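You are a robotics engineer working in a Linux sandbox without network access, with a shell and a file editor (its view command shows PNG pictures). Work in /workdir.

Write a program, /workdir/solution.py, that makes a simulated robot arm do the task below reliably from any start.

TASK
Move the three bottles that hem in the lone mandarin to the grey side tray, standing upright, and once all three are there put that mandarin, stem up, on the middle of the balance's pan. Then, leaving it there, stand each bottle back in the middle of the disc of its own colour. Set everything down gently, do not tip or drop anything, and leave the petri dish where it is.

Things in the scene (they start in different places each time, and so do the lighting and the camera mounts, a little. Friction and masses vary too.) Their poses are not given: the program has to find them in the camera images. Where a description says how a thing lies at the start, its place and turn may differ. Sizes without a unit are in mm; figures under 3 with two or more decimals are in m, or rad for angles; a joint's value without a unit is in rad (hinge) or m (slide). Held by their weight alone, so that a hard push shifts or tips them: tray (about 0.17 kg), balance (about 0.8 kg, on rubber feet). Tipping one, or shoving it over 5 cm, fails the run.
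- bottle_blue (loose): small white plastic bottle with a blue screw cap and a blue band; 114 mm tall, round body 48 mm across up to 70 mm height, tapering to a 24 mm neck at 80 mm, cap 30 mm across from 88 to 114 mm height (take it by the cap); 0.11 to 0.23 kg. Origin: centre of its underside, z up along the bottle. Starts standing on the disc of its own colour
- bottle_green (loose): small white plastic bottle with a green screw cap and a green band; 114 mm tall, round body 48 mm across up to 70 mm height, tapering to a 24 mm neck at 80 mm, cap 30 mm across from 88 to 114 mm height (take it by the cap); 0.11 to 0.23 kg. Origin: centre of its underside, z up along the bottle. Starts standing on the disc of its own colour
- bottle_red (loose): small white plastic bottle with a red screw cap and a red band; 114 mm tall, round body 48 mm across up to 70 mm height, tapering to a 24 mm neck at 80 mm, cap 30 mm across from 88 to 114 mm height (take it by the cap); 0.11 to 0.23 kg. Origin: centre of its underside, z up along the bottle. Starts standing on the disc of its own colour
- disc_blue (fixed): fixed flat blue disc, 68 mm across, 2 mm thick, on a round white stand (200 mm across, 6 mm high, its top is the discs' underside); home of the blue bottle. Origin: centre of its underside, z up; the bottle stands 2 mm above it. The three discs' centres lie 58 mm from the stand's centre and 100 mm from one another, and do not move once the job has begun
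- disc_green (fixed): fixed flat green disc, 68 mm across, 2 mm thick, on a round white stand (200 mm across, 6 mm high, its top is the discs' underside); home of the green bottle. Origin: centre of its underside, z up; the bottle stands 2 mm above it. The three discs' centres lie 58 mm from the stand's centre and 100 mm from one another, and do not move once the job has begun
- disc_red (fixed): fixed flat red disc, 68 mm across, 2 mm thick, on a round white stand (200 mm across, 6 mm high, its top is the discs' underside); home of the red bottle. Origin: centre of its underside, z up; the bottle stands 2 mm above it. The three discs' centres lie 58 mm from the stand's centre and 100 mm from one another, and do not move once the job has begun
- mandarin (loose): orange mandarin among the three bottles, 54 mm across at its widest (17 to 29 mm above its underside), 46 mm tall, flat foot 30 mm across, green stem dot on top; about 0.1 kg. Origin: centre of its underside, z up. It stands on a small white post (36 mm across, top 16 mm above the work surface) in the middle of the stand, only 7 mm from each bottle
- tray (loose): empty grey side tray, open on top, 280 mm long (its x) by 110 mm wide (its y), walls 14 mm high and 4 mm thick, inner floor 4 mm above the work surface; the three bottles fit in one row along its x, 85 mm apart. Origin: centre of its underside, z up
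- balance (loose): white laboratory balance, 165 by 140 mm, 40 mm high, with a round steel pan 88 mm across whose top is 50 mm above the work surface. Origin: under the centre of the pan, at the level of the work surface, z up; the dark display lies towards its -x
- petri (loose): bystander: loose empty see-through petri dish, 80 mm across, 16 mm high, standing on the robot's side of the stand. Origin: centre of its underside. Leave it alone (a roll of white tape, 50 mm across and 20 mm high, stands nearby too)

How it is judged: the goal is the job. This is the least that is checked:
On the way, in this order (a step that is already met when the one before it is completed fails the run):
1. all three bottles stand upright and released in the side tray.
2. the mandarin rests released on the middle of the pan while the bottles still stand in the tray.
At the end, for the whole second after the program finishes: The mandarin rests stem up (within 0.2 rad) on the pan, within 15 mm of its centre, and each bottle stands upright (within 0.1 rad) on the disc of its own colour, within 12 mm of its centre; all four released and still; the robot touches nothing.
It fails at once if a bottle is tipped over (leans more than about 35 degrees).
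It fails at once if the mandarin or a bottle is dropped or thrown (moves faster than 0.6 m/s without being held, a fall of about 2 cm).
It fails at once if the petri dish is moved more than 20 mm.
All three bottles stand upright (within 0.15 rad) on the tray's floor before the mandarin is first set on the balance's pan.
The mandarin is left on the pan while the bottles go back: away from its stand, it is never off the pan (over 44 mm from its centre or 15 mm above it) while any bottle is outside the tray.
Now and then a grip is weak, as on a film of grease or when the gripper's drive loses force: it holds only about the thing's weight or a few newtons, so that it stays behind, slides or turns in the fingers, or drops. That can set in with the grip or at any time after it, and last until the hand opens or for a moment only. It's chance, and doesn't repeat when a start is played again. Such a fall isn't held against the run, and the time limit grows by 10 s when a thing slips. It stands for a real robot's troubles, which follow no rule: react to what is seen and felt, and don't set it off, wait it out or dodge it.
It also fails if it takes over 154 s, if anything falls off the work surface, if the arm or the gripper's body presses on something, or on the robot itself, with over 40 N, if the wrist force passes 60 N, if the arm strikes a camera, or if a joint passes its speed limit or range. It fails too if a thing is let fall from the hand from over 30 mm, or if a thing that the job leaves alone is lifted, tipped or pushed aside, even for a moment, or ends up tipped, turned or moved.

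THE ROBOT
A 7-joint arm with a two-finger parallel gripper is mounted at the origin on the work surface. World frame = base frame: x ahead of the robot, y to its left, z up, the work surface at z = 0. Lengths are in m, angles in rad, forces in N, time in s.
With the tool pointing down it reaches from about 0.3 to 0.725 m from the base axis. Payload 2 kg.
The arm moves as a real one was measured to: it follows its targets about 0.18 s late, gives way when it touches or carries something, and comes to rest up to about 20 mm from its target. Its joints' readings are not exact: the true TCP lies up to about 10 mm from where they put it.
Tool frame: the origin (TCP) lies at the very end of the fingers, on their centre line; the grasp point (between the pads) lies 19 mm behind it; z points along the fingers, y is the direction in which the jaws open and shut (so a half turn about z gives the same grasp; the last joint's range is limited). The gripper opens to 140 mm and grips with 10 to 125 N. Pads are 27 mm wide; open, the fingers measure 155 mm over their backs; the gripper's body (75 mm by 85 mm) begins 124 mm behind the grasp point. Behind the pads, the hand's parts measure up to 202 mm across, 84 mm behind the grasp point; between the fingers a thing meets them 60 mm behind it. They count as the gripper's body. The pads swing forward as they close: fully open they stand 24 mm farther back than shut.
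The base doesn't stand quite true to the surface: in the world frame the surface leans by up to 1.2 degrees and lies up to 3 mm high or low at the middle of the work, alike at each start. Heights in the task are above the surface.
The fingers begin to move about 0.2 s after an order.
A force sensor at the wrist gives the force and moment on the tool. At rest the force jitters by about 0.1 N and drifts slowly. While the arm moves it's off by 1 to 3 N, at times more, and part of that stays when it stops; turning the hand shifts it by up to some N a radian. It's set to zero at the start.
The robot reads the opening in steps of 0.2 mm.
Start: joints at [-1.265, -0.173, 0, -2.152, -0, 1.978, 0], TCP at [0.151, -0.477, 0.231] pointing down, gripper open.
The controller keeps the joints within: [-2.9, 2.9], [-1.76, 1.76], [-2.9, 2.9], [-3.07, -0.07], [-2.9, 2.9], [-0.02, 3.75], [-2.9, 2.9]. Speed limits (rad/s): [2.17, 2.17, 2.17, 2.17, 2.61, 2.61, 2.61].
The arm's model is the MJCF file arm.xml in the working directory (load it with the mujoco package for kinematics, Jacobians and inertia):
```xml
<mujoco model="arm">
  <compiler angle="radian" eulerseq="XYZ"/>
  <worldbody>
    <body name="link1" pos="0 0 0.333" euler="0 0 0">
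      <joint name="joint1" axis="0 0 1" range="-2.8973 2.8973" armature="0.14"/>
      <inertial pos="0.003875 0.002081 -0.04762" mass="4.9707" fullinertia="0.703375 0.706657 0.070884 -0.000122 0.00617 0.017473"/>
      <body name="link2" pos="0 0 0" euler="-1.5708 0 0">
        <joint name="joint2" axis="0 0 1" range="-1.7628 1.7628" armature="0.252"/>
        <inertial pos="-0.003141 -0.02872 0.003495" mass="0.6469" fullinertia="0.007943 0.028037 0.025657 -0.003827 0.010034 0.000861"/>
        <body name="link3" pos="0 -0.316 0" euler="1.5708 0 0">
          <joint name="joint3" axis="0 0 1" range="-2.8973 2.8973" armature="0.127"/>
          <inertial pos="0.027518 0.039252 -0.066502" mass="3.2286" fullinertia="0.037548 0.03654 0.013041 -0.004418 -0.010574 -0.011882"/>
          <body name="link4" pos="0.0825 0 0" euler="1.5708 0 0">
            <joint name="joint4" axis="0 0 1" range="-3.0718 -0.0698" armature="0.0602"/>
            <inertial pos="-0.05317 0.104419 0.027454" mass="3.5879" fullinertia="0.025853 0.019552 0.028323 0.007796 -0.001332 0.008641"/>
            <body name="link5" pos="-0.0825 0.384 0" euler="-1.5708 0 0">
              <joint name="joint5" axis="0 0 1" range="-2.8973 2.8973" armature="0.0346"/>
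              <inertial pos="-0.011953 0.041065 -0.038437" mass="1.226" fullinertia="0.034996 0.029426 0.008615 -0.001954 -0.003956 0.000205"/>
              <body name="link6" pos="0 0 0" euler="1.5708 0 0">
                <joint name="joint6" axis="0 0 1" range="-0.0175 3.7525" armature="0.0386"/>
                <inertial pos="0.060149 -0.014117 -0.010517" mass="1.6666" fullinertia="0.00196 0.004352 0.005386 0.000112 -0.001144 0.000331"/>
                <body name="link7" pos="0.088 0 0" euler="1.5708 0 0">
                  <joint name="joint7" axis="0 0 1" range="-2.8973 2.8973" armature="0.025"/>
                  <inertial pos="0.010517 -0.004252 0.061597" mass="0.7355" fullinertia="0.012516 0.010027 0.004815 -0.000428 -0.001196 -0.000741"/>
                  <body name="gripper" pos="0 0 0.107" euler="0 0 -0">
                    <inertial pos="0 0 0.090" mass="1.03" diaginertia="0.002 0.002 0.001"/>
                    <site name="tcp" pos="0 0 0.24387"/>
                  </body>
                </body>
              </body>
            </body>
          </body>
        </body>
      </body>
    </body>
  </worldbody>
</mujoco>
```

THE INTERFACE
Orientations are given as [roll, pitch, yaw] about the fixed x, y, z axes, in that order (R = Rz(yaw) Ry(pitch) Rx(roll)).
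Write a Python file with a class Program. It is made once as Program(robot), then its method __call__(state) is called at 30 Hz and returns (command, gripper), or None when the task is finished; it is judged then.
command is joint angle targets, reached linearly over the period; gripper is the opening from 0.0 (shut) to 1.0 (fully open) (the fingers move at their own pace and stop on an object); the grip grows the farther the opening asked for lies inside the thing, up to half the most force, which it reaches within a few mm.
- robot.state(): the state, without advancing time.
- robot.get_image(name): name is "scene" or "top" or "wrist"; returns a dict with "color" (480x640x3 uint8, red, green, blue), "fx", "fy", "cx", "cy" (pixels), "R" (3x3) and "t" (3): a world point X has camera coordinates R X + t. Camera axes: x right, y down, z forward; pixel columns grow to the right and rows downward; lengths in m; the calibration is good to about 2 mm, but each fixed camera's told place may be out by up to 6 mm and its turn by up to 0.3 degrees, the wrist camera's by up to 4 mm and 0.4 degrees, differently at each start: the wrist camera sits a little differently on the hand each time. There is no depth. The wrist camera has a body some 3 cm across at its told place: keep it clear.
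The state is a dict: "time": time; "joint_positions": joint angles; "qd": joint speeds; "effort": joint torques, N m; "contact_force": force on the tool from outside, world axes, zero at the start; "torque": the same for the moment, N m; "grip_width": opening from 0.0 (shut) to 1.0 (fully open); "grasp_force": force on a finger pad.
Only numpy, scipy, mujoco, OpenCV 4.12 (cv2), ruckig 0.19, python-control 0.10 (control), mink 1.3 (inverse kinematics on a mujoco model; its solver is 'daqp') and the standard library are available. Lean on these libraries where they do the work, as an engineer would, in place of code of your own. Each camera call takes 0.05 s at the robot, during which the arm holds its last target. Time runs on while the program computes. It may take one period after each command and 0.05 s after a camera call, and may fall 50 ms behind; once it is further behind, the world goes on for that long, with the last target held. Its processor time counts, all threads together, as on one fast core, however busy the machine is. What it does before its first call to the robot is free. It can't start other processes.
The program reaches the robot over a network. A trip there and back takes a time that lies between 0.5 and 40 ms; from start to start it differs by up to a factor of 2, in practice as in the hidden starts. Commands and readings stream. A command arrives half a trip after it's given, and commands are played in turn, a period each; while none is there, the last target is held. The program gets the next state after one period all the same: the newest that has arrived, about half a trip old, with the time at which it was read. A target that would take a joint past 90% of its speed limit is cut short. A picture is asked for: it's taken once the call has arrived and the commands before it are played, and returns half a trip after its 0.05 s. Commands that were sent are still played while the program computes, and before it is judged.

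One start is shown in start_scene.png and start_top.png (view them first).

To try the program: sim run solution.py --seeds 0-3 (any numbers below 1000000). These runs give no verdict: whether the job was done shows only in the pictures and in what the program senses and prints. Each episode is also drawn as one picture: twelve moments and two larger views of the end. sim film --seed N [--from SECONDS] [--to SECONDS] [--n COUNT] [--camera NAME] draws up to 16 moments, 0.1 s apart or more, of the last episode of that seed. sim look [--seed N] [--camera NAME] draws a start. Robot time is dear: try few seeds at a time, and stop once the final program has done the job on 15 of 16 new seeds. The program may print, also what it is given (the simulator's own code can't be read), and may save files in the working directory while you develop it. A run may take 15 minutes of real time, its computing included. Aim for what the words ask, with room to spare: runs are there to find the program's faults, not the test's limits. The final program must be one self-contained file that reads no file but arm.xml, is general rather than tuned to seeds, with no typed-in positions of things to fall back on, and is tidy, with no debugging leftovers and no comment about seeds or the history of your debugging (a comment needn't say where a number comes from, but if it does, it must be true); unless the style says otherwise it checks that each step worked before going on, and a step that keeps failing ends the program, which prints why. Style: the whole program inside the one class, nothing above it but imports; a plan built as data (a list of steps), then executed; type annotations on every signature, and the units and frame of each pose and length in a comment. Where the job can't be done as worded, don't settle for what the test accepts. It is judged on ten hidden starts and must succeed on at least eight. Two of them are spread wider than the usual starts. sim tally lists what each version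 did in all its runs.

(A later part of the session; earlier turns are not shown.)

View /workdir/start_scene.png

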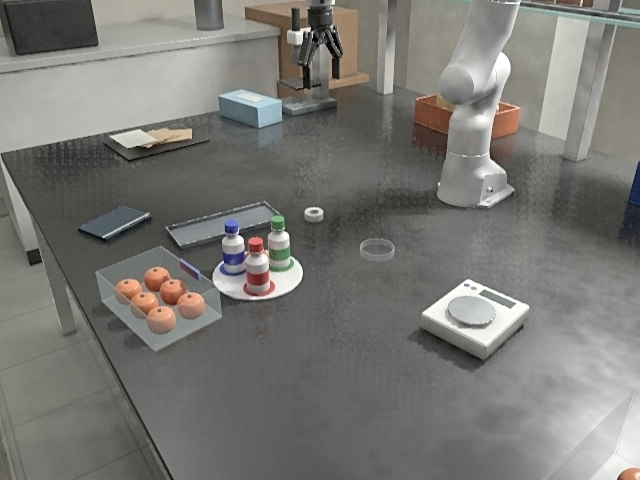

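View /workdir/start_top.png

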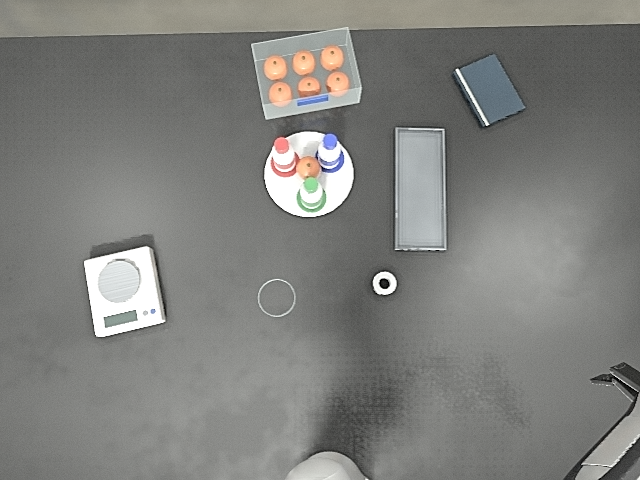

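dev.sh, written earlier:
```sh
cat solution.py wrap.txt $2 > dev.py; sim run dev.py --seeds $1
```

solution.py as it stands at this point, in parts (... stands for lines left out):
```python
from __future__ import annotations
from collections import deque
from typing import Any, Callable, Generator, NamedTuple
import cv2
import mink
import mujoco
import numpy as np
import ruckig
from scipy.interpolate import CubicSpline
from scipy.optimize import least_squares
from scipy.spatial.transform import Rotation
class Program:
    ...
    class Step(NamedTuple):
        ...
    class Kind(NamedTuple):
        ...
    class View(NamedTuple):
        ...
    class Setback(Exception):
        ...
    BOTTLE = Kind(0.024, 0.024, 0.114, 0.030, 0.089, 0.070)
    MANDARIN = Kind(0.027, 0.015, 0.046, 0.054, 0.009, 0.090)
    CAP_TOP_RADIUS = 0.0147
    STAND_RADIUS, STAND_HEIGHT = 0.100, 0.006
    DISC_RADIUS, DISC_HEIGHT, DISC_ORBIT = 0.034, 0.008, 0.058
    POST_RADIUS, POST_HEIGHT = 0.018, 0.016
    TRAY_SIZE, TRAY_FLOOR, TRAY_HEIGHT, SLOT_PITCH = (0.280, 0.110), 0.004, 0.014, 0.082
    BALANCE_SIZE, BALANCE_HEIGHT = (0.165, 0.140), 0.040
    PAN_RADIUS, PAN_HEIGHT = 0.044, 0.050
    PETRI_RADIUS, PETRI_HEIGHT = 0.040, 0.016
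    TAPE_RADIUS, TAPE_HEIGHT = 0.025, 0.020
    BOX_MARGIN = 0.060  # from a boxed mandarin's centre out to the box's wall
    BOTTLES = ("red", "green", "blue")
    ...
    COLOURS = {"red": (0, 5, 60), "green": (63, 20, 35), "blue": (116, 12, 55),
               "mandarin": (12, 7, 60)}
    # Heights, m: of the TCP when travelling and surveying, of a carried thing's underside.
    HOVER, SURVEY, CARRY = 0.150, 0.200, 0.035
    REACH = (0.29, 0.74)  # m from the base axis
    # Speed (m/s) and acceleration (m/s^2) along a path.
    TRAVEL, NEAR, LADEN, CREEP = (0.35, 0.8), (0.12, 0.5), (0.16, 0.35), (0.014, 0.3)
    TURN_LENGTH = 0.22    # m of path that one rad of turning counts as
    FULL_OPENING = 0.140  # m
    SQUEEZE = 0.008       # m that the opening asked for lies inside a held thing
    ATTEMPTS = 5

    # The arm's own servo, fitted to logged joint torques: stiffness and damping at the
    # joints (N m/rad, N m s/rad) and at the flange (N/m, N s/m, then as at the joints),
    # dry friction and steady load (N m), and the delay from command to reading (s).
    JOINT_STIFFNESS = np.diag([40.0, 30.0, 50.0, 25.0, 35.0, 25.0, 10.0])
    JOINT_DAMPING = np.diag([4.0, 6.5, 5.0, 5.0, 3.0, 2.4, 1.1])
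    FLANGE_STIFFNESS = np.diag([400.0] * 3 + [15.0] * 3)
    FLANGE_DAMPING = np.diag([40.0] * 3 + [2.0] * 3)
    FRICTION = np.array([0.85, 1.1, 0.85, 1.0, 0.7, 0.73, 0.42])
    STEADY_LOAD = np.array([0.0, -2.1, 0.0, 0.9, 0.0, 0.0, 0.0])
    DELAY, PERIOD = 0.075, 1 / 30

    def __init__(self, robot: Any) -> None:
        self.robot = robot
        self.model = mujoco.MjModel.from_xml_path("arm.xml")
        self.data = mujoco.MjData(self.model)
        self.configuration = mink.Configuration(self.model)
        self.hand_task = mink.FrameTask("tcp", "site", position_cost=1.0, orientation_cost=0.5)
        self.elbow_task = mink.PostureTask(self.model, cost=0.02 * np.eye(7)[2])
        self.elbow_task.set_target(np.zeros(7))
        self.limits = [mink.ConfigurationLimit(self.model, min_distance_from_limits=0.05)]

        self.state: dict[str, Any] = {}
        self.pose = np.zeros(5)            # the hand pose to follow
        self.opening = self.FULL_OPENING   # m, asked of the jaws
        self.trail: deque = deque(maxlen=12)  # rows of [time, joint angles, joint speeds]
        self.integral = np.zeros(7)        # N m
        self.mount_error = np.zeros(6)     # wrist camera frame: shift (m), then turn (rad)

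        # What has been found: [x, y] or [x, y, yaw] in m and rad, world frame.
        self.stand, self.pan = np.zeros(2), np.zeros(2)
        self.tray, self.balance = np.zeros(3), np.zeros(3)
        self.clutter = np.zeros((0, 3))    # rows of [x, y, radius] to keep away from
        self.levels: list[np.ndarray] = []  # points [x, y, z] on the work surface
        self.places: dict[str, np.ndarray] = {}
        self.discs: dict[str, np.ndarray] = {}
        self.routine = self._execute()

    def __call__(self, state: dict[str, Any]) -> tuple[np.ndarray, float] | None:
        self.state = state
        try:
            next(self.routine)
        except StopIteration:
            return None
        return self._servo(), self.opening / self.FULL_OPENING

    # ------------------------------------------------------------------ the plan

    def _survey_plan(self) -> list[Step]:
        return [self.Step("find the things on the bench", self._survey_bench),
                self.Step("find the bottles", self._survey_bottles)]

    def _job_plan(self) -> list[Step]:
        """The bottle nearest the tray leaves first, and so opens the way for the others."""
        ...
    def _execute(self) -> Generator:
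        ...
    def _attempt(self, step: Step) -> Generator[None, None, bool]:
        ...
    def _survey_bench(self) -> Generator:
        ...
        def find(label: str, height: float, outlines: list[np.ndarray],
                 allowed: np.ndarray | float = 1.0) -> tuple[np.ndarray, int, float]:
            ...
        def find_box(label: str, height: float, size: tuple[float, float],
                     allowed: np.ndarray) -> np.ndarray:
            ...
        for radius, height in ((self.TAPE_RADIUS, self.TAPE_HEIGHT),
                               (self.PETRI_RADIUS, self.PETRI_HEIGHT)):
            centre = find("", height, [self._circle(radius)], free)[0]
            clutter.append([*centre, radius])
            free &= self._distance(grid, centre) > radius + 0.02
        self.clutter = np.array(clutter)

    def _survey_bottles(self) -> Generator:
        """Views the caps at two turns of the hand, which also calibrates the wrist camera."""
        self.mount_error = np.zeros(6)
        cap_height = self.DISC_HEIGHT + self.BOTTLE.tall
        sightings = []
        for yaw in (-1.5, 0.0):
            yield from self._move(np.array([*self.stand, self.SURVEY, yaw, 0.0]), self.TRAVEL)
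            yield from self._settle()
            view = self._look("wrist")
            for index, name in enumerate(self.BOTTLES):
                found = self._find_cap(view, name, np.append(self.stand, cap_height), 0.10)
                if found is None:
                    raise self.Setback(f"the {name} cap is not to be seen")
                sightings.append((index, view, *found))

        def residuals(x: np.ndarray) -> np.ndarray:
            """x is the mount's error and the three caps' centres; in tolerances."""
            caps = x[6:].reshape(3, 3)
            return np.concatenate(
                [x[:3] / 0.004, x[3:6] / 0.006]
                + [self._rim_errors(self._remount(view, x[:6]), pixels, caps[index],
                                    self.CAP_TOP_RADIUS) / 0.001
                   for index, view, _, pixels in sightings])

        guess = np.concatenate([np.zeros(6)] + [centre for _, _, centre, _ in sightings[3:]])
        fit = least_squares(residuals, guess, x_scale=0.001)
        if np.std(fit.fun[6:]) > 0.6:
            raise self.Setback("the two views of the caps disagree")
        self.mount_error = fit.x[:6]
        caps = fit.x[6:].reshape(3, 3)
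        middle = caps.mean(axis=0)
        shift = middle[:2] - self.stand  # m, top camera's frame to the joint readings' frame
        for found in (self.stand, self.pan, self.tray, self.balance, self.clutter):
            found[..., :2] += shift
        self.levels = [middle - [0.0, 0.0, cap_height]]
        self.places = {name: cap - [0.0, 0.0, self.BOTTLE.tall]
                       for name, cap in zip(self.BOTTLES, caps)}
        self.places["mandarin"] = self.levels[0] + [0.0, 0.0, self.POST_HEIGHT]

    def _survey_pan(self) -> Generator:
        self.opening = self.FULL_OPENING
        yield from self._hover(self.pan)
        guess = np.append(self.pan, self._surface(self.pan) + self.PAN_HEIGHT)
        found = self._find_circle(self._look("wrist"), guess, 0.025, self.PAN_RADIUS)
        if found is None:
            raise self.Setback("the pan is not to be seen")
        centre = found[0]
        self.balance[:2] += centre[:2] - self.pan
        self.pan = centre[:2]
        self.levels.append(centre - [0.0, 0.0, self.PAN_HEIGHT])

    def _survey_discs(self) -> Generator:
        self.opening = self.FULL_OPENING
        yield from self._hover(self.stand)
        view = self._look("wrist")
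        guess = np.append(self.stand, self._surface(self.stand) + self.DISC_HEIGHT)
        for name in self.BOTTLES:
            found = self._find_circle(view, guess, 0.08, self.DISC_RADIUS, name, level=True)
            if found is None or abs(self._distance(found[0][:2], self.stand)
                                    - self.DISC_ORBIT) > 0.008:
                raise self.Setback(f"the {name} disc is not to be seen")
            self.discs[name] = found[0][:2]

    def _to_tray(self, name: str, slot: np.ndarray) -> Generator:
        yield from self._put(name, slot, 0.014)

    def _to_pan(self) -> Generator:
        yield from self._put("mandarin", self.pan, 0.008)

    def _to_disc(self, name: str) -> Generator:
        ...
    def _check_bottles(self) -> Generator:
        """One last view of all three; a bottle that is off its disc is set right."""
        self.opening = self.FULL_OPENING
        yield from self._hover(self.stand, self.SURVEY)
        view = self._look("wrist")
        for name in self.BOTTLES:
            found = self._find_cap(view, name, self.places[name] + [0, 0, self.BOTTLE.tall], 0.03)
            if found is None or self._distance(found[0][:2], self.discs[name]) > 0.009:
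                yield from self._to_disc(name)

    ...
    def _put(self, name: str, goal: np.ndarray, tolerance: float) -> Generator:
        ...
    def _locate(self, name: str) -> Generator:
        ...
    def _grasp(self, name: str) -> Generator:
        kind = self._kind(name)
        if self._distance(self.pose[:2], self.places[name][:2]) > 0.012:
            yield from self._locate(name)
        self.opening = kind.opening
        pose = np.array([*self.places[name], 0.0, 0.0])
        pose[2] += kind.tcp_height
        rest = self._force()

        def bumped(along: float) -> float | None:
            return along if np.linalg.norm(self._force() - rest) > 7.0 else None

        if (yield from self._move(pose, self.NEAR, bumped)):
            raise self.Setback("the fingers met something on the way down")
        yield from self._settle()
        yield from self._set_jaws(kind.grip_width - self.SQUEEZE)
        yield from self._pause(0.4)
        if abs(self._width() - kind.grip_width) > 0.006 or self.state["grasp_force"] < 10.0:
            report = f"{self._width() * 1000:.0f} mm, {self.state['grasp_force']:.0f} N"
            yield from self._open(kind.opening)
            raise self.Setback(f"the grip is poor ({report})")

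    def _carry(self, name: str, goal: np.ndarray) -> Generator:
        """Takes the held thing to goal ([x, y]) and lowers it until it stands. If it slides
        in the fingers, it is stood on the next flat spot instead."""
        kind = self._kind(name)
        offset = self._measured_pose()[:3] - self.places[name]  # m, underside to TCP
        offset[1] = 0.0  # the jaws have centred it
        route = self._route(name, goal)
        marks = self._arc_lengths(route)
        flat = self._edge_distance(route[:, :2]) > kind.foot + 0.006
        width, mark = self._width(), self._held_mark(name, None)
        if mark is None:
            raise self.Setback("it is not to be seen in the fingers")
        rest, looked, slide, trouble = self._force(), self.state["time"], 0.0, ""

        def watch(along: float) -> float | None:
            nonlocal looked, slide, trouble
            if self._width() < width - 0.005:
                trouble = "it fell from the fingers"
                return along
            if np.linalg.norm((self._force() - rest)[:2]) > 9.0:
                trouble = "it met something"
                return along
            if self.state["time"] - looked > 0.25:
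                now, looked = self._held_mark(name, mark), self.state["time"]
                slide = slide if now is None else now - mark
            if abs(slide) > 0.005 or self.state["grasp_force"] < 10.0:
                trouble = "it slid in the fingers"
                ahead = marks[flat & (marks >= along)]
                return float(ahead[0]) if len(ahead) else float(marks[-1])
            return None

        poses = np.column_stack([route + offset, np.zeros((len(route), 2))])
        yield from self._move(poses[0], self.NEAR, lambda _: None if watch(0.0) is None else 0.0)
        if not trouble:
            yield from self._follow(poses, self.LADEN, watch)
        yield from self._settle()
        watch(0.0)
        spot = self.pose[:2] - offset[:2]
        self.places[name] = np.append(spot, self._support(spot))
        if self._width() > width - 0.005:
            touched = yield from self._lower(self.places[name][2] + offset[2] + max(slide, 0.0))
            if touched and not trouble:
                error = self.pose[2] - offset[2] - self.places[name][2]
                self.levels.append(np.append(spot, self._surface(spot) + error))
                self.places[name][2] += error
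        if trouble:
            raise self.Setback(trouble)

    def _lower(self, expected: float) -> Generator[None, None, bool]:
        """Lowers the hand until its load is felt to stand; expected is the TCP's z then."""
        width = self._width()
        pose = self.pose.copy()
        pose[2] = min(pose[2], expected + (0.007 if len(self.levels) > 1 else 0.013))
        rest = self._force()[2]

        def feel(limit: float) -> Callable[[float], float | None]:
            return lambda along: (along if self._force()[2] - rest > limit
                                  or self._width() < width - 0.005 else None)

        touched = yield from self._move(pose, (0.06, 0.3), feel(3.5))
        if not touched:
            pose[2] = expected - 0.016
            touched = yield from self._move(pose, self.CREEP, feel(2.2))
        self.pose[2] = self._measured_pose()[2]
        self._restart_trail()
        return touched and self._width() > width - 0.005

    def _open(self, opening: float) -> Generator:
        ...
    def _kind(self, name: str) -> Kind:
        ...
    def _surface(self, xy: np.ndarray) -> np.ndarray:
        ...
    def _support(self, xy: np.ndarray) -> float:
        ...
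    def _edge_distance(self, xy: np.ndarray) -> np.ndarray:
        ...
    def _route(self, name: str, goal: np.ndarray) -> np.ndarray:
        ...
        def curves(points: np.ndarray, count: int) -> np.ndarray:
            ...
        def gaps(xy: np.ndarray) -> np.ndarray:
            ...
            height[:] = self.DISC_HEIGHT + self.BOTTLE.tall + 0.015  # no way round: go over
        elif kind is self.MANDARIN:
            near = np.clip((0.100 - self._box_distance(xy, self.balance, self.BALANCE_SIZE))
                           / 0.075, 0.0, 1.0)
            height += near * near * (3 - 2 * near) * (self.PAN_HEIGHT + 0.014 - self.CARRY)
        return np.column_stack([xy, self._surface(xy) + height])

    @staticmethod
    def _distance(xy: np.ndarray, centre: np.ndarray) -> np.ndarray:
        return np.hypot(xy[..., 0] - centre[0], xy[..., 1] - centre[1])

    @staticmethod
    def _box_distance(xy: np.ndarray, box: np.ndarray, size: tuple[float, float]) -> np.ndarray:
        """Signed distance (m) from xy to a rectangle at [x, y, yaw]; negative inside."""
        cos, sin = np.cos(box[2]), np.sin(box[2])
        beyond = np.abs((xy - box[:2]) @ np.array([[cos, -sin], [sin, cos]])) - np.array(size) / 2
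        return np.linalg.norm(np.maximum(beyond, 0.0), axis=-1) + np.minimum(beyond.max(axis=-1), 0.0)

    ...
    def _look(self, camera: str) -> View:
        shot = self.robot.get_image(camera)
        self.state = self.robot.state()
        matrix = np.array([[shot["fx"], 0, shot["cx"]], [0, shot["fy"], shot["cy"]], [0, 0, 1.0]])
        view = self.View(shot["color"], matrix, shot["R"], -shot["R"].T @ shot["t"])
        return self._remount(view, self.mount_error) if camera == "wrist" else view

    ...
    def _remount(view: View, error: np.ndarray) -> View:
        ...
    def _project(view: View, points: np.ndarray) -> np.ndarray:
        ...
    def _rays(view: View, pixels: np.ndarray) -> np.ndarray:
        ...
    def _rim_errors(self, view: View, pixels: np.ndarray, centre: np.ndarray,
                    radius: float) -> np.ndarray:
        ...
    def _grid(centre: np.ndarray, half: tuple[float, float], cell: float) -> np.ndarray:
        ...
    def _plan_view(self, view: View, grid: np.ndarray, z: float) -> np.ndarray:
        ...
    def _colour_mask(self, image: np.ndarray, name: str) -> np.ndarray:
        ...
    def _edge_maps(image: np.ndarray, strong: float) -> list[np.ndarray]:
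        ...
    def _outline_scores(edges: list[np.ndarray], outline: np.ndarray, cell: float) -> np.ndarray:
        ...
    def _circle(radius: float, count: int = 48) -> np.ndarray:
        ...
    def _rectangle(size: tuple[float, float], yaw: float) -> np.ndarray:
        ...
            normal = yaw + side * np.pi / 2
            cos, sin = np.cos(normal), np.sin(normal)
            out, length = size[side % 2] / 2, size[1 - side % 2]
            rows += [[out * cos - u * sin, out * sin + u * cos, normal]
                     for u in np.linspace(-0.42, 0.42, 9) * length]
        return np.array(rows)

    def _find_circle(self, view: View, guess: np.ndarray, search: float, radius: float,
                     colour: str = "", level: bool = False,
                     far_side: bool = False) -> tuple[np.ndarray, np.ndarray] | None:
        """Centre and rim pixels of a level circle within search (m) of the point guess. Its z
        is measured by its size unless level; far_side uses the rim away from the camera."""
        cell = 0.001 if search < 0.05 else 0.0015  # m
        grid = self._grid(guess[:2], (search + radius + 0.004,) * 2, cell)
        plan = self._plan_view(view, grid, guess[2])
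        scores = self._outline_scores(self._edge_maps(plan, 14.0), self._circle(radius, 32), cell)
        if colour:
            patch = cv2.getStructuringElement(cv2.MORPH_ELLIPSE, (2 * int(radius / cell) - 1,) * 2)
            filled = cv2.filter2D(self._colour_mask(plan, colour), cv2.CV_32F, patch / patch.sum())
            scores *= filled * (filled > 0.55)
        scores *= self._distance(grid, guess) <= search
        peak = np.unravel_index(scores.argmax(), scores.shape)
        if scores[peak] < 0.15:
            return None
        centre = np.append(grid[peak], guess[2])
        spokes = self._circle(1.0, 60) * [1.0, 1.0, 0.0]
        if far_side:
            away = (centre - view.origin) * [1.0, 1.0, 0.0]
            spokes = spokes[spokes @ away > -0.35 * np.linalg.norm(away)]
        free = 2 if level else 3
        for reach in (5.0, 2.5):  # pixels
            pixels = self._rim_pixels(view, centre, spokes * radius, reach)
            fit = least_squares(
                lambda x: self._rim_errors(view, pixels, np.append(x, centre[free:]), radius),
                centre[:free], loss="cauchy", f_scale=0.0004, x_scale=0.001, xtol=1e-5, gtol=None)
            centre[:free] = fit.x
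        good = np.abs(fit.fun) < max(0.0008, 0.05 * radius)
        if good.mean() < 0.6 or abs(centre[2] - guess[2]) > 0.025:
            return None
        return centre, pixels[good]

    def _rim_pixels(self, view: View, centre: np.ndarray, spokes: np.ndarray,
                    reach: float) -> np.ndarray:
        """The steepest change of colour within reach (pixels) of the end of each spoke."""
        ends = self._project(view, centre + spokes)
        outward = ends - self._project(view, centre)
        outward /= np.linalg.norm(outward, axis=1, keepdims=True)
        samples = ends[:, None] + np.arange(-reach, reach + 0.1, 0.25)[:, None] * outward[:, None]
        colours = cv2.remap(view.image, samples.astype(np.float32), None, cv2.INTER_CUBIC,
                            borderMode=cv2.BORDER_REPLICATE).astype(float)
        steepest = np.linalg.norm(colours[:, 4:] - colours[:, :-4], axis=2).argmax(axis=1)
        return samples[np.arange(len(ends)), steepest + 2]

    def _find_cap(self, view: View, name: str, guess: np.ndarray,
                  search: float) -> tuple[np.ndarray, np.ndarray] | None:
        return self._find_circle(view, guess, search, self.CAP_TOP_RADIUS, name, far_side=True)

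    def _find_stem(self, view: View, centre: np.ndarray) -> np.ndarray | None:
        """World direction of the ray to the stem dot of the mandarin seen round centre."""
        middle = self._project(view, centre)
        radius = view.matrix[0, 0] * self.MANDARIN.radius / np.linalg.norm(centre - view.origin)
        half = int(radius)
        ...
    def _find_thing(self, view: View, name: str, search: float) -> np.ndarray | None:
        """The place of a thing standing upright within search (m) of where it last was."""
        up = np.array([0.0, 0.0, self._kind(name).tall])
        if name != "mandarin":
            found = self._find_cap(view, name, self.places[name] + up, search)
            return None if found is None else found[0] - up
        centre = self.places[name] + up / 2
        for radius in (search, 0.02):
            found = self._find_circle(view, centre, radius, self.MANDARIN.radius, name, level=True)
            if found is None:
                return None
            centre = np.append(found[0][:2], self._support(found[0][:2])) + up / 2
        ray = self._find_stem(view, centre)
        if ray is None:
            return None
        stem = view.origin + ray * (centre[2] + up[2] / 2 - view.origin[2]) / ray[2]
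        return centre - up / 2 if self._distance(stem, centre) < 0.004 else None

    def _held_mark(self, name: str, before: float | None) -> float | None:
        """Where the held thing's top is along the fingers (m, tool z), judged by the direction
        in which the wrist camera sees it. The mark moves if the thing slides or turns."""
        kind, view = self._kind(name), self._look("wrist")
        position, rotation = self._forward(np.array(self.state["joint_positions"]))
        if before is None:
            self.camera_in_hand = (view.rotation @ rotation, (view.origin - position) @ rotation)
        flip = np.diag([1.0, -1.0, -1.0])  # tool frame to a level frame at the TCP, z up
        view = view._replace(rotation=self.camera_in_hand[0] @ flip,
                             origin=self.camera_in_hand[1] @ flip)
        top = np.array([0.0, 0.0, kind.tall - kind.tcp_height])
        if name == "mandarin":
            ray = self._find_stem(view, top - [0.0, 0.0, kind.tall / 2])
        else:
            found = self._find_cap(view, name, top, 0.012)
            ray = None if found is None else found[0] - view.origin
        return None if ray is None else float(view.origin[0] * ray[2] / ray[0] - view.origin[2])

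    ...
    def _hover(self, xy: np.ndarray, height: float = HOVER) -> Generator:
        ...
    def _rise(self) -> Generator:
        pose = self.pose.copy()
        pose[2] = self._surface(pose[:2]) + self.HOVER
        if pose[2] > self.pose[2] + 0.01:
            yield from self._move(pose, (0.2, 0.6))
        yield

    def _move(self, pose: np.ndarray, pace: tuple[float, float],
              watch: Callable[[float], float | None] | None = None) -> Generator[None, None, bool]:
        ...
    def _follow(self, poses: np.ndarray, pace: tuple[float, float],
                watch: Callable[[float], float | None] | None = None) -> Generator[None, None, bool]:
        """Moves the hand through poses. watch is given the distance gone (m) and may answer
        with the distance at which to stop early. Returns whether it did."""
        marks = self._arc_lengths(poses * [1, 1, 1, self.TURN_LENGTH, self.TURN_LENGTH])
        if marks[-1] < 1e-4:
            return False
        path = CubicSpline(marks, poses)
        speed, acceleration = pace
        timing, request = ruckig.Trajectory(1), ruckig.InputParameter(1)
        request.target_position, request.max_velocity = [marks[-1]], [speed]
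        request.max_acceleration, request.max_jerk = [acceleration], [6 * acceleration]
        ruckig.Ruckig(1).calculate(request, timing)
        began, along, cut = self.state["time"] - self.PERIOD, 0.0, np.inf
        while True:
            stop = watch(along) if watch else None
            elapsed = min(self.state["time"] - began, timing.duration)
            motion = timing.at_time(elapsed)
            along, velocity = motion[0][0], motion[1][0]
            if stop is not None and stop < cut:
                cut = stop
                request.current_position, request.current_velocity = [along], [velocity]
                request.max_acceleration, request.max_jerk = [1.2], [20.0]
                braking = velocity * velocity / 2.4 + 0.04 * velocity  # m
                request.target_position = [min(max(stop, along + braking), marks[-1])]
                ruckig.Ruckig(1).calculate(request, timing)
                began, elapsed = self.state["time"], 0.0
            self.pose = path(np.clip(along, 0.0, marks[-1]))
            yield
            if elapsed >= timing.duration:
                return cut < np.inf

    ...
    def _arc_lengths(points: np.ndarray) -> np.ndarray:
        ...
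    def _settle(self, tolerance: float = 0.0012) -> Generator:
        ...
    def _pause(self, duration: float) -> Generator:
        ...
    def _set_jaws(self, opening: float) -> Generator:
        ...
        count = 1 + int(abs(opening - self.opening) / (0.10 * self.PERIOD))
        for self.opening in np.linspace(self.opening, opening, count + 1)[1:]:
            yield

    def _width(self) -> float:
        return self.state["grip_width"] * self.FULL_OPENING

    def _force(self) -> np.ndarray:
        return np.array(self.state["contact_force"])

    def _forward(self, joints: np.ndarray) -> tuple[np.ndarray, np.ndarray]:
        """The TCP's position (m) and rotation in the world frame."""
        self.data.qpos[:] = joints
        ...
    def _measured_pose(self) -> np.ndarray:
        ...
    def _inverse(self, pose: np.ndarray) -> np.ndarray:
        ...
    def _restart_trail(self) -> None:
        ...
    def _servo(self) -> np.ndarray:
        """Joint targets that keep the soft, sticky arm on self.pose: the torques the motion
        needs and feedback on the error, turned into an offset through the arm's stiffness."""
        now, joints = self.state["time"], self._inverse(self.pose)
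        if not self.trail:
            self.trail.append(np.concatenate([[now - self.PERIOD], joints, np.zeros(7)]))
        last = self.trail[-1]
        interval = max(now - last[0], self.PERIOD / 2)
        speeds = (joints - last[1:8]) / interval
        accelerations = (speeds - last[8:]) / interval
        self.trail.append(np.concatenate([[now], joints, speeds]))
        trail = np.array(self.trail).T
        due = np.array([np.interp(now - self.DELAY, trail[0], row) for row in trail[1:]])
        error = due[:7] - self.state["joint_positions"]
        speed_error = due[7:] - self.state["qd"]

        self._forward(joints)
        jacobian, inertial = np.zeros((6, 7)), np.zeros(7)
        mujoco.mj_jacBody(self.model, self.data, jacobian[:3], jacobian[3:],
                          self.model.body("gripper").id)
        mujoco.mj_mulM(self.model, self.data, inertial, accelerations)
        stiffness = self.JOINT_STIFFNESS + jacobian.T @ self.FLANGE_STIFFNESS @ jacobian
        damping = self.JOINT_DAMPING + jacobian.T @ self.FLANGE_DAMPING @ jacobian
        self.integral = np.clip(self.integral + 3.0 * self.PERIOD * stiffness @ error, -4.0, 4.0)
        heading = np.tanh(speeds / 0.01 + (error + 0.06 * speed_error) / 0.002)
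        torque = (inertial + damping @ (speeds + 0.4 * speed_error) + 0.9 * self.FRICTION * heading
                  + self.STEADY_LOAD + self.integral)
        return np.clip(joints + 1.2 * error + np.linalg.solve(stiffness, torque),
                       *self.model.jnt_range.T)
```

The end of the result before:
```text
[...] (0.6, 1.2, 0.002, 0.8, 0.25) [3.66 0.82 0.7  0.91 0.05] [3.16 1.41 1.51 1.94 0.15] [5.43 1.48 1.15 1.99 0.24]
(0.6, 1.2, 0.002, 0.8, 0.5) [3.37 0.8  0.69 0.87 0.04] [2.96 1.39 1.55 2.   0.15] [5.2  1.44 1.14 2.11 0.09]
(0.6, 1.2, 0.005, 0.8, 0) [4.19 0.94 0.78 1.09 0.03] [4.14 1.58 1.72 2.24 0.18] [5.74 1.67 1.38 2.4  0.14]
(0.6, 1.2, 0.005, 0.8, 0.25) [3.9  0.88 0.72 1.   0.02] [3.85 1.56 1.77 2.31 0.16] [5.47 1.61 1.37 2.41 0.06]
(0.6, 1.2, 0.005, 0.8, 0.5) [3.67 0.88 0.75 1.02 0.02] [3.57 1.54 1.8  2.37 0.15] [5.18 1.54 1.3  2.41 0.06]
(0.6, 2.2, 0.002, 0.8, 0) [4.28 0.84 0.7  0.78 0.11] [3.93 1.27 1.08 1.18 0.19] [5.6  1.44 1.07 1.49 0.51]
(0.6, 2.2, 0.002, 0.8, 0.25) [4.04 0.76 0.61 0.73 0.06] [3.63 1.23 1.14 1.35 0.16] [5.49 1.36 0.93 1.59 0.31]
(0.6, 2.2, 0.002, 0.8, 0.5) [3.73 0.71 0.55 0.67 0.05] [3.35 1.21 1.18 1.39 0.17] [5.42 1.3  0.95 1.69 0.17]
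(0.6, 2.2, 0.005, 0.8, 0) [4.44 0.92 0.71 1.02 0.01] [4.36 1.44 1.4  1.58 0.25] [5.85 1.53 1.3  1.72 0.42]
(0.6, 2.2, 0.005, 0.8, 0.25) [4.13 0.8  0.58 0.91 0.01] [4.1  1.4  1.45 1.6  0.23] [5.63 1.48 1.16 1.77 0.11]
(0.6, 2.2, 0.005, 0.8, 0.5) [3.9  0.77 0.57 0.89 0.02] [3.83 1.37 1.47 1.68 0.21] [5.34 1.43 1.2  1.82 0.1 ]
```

```bash
cd /workdir; python - <<'E'
import re
s=open('solution.py').read()
def rep(a,b,n=1):
    global s
    assert s.count(a)>=1,a
    s=s.replace(a,b)
def between(a,b,new):
    global s
    i=s.index(a);j=s.index(b,i);s=s[:i]+new+s[j:]
rep("DELAY, PERIOD = 0.075,","DELAY, PERIOD = 0.10,")
rep("3.0 * self.PERIOD * stiffness","2.2 * self.PERIOD * stiffness");rep("0.9 * self.FRICTION","0.85 * self.FRICTION");rep("joints + 1.2 * error","joints + 0.4 * error")
rep("SQUEEZE = 0.008 ","SQUEEZE = 0.012 ")
rep('''        self.state = state
        try:''','''        self._take(state)
        try:''')
rep('''        self.state: dict[str, Any] = {}
''','''        self.state: dict[str, Any] = {"time": 0.0}
        self.clock = 0.0                   # s; paces the motions, and skips long pauses
''')
rep('''    # ------------------------------------------------------------------ the plan
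''','''    def _take(self, state: dict[str, Any]) -> None:
        self.clock += min(state["time"] - self.state["time"], 0.1)
        self.state = state

    # ------------------------------------------------------------------ the plan
''')
rep("self.state = self.robot.state()","self._take(self.robot.state())")
s=s.replace('self.state["time"] - self.PERIOD','self.clock - self.PERIOD').replace('self.state["time"] - began','self.clock - began').replace('began, elapsed = self.state["time"]','began, elapsed = self.clock').replace('now, joints = self.state["time"]','now, joints = self.clock')
rep("self.mount_error = np.zeros(6)     # wrist camera frame: shift (m), then turn (rad)","self.mount_shift = np.zeros(3)     # m, of the wrist camera, in its own frame")
between("    def _survey_bottles","    def _survey_pan",'''    def _survey_bottles(self) -> Generator:
        """Views the stand at two turns of the hand. The stand's size gives its level; how far
        the caps seem to move with the turn gives the wrist camera's true place on the hand."""
        self.mount_shift = np.zeros(3)
        cap_rise = self.DISC_HEIGHT + self.BOTTLE.tall - self.STAND_HEIGHT  # m above the stand
        views, stands, caps = [], [], []
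        for yaw in (-1.5, 0.0):
            yield from self._move(np.array([*self.stand, self.SURVEY, yaw, 0.0]), self.TRAVEL)
            yield from self._settle()
            views.append(self._look("wrist"))
            stands.append(self._find_circle(views[-1], np.append(self.stand, self.STAND_HEIGHT),
                                            0.03, self.STAND_RADIUS - 0.0004, by_size=True))
            if stands[-1] is None:
                raise self.Setback("the stand is not to be seen")
        level = np.mean(stands, axis=0)[2]
        for view, stand in zip(views, stands):
            guess = np.append(stand[:2], level + cap_rise)
            caps.append([self._find_cap(view, name, guess, 0.08) for name in self.BOTTLES])
            if any(cap is None for cap in caps[-1]):
                raise self.Setback("a cap is not to be seen")
        apart = (np.array(caps[1]) - caps[0])[:, :2]
        if np.abs(apart - apart.mean(axis=0)).max() > 0.003:
            raise self.Setback("the two views of the caps disagree")
        turn = (views[0].rotation.T @ views[1].rotation)[:2, :2]
        correction = np.append(np.linalg.solve(turn - np.eye(2), apart.mean(axis=0)), 0.0)
        self.mount_shift = views[1].rotation @ correction

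        middle = (stands[1] + correction)[:2]
        shift = middle - self.stand  # m, top camera's frame to the joint readings' frame
        for found in (self.stand, self.pan, self.tray, self.balance, self.clutter):
            found[..., :2] += shift
        self.levels = [np.append(middle, level - self.STAND_HEIGHT)]
        self.places = {name: cap + correction - [0.0, 0.0, self.BOTTLE.tall]
                       for name, cap in zip(self.BOTTLES, caps[1])}
        self.places["mandarin"] = self.levels[0] + [0.0, 0.0, self.POST_HEIGHT]

''')
between('        found = self._find_circle(self._look("wrist"), guess, 0.025','    def _survey_discs','''        centre = self._find_circle(self._look("wrist"), guess, 0.025, self.PAN_RADIUS)
        if centre is None:
            raise self.Setback("the pan is not to be seen")
        self.balance[:2] += centre[:2] - self.pan
        self.pan = centre[:2]

''')
between('            found = self._find_circle(view, guess, 0.08, self.DISC','    def _to_tray','''            disc = self._find_circle(view, guess, 0.08, self.DISC_RADIUS, name)
            if disc is None or abs(self._distance(disc, self.stand) - self.DISC_ORBIT) > 0.008:
                raise self.Setback(f"the {name} disc is not to be seen")
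            self.discs[name] = disc[:2]

''')
between('            found = self._find_cap(view, name, self.places[name] + [0, 0','                yield from self._to_disc','''            place = self._find_thing(view, name, 0.03)
            if place is None or self._distance(place, self.discs[name]) > 0.009:
''')
between('        view = self.View(shot','    @staticmethod\n    def _project','''        shift = self.mount_shift if camera == "wrist" else 0.0
        return self.View(shot["color"], matrix, shot["R"], (shift - shot["t"]) @ shot["R"])

''')
between('    def _find_circle','        cell = 0.001 if','''    def _find_circle(self, view: View, guess: np.ndarray, search: float, radius: float,
                     colour: str = "", by_size: bool = False,
                     far_side: bool = False) -> np.ndarray | None:
        """Centre of a level circle within search (m) of the point guess. Its z is the guess's
        unless measured by_size; far_side uses only the rim away from the camera."""
''')
rep("free = 2 if level else 3","free = 3 if by_size else 2")
between('        good = np.abs(fit.fun)','    def _rim_pixels','''        on_rim = np.abs(fit.fun) < 0.0009 + 0.015 * radius
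        return centre if on_rim.mean() > 0.55 and abs(centre[2] - guess[2]) < 0.025 else None

''')
rep('''    def _find_cap(self, view: View, name: str, guess: np.ndarray,
                  search: float) -> tuple[np.ndarray, np.ndarray] | None:
''','''    def _find_cap(self, view: View, name: str, guess: np.ndarray,
                  search: float) -> np.ndarray | None:
        """Centre of a cap's top. Its near side is left out: it blends into the cap's wall."""
''')
between('        up = np.array([0.0, 0.0, self._kind(name).tall])','        ray = self._find_stem(view, centre)','''        kind, place = self._kind(name), self.places[name]
        rise = np.array([0.0, 0.0, kind.tall if kind is self.BOTTLE else kind.tall / 2])
        for reach in (search, 0.015):  # again, at the level of what it turns out to stand on
            centre = (self._find_cap(view, name, place + rise, reach) if kind is self.BOTTLE
                      else self._find_circle(view, place + rise, reach, kind.radius, name))
            if centre is None:
                return None
            place = np.append(centre[:2], self._support(centre[:2]))
        if kind is self.BOTTLE:
            return place
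''')
rep('''(centre[2] + up[2] / 2 - view.origin[2]) / ray[2]
        return centre - up / 2 if''','''(place[2] + kind.tall - view.origin[2]) / ray[2]
        return place if''')
rep('''            found = self._find_cap(view, name, top, 0.012)
            ray = None if found is None else found[0] - view.origin''','''            top[2] -= 0.0 if before is None else before + top[2]
            cap = self._find_cap(view, name, top, 0.012)
            ray = None if cap is None else cap - view.origin''')
rep('''            top[2] -= 0.0 if before is None else before + top[2]
''','')
# grasp / carry
rep('''        yield from self._pause(0.4)
        if abs(self._width() - kind.grip_width) > 0.006 or self.state["grasp_force"] < 10.0:''','''        for _ in range(20):  # the fingers follow late
            if self.state["grasp_force"] > self.FIRM_GRIP:
                break
            yield
        yield from self._pause(0.1)
        if abs(self._width() - kind.grip_width) > 0.007 or not self._firm():''')
rep("    ATTEMPTS = 5","    FIRM_GRIP = 52.0      # N on a pad; a sound grip gives about 62\n    ATTEMPTS = 6")
rep('width, mark = self._width(), self._held_mark(name, None)','mark = self._held_mark(name, None)')
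rep('''            if self._width() < width - 0.005:
                trouble''','''            if self._empty():
                trouble''')
rep('''if abs(slide) > 0.005 or self.state["grasp_force"] < 10.0:
                trouble = "it slid in the fingers"''','''if abs(slide) > 0.006 or not self._firm():
                trouble = "it slid in the fingers" if abs(slide) > 0.006 else "the grip went weak"''')
rep("if self._width() > width - 0.005:\n            touched","if not self._empty():\n            touched")
rep('''        width = self._width()
        pose = self.pose.copy()
        pose[2] = min(pose[2], expected + (0.007 if len(self.levels) > 1 else 0.013))
''','''        pose = self.pose.copy()
        doubt = 0.006 + 0.02 * self._distance(np.array(self.levels), pose).min()  # m
        pose[2] = min(pose[2], expected + doubt)
''')
rep('''(along if self._force()[2] - rest > limit
                                  or self._width() < width - 0.005 else None)''','''along if self._force()[2] - rest > limit or self._empty() else None''')
rep("pose[2] = expected - 0.016","pose[2] = expected - doubt - (0.008 if self._firm() else 0.0)")
rep("return touched and self._width() > width - 0.005","return touched and self._firm()")
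rep('''    def _force(self)''','''    def _firm(self) -> bool:
        return self.state["grasp_force"] > self.FIRM_GRIP

    def _empty(self) -> bool:
        """Whether the jaws have closed to the opening asked for, with nothing to stop them."""
        return self._width() < self.opening + 0.003

    def _force(self)''')
open('solution.py','w').write(s)
w=open('wrap.txt').read().replace('mount_error','mount_shift');open('wrap.txt','w').write(w)
E
sed -i 's/t-.075/t-.1/' pl.py; sh dev.sh 2-4
```

```text
seed 2: ran (94.59 s, 1.44 s of it while the program computed)
  peaks (forces smoothed over 0.04 s; joint_speed as a share of its limit): {'wrist_N': 3.56, 'joint_speed': 0.63}
  printed:
      0.1 s  find the things on the bench: done
      5.4 s  find the bottles: done
     16.0 s  stand the green bottle in the tray: done
     27.6 s  stand the red bottle in the tray: done
     41.0 s  stand the blue bottle in the tray: done
     43.9 s  measure the pan: done
     54.4 s  put the mandarin on the pan: done
     56.0 s  measure the discs: done
     68.7 s  stand the blue bottle on its disc: done
     80.5 s  stand the red bottle on its disc: done
     92.0 s  stand the green bottle on its disc: done
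     93.1 s  check the bottles: done
    Finished.
    tag 99084 mount [-0.8 -4.  -1. ] levels [[613.0, -120.0, 0.0], [613.0, 332.0, 2.0], [449.0, 332.0, 3.0], [531.0, 332.0, 3.0], [591.0, -391.0, 1.0], [618.0, -177.0, 0.0], [560.0, -95.0, 1.0], [660.0, -87.0, 0.0]]
seed 3: ran (109.15 s, 1.04 s of it while the program computed)
  peaks (forces smoothed over 0.04 s; joint_speed as a share of its limit): {'wrist_N': 3.12, 'joint_speed': 0.63}
  printed:
      0.1 s  find the things on the bench: done
      5.1 s  find the bottles: done
     16.2 s  stand the blue bottle in the tray: done
     28.7 s  stand the red bottle in the tray: done
     43.9 s  stand the green bottle in the tray: done
     47.0 s  measure the pan: done
     55.5 s  put the mandarin on the pan: it slid in the fingers
     65.5 s  put the mandarin on the pan: done
     67.2 s  measure the discs: done
     80.8 s  stand the green bottle on its disc: done
     93.6 s  stand the red bottle on its disc: done
    106.5 s  stand the blue bottle on its disc: done
    107.5 s  check the bottles: done
    Finished.
    tag 88484 mount [ 0.7 -1.4 -0.3] levels [[675.0, -105.0, 2.0], [461.0, 391.0, 6.0], [380.0, 400.0, 6.0], [543.0, 383.0, 5.0], [593.0, -409.0, 5.0], [706.0, -153.0, 1.0], [617.0, -107.0, 3.0], [701.0, -53.0, 2.0]]
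seed 4: ran (84.44 s, 1.02 s of it while the program computed)
  peaks (forces smoothed over 0.04 s; joint_speed as a share of its limit): {'wrist_N': 3.35, 'joint_speed': 0.63}
  printed:
      0.1 s  find the things on the bench: done
      6.0 s  find the bottles: done
     15.0 s  stand the green bottle in the tray: done
     25.2 s  stand the blue bottle in the tray: done
     36.1 s  stand the red bottle in the tray: done
     38.6 s  measure the pan: done
     50.0 s  put the mandarin on the pan: done
     51.9 s  measure the discs: done
     62.6 s  stand the red bottle on its disc: done
     72.6 s  stand the blue bottle on its disc: done
     81.8 s  stand the green bottle on its disc: done
     83.0 s  check the bottles: done
    Finished.
    tag 69420 mount [ 0.5 -0.6 -0.1] levels [[543.0, 66.0, -1.0], [535.0, 288.0, 0.0], [371.0, 288.0, 1.0], [453.0, 288.0, 1.0], [567.0, -308.0, -1.0], [548.0, 9.0, -1.0], [491.0, 91.0, -1.0], [590.0, 99.0, -2.0]]
seed 2 drawn, picture: /workdir/pics/film_28_2.png
seed 3 drawn, picture: /workdir/pics/film_28_3.png
seed 4 drawn, picture: /workdir/pics/film_28_4.png
3 run
```

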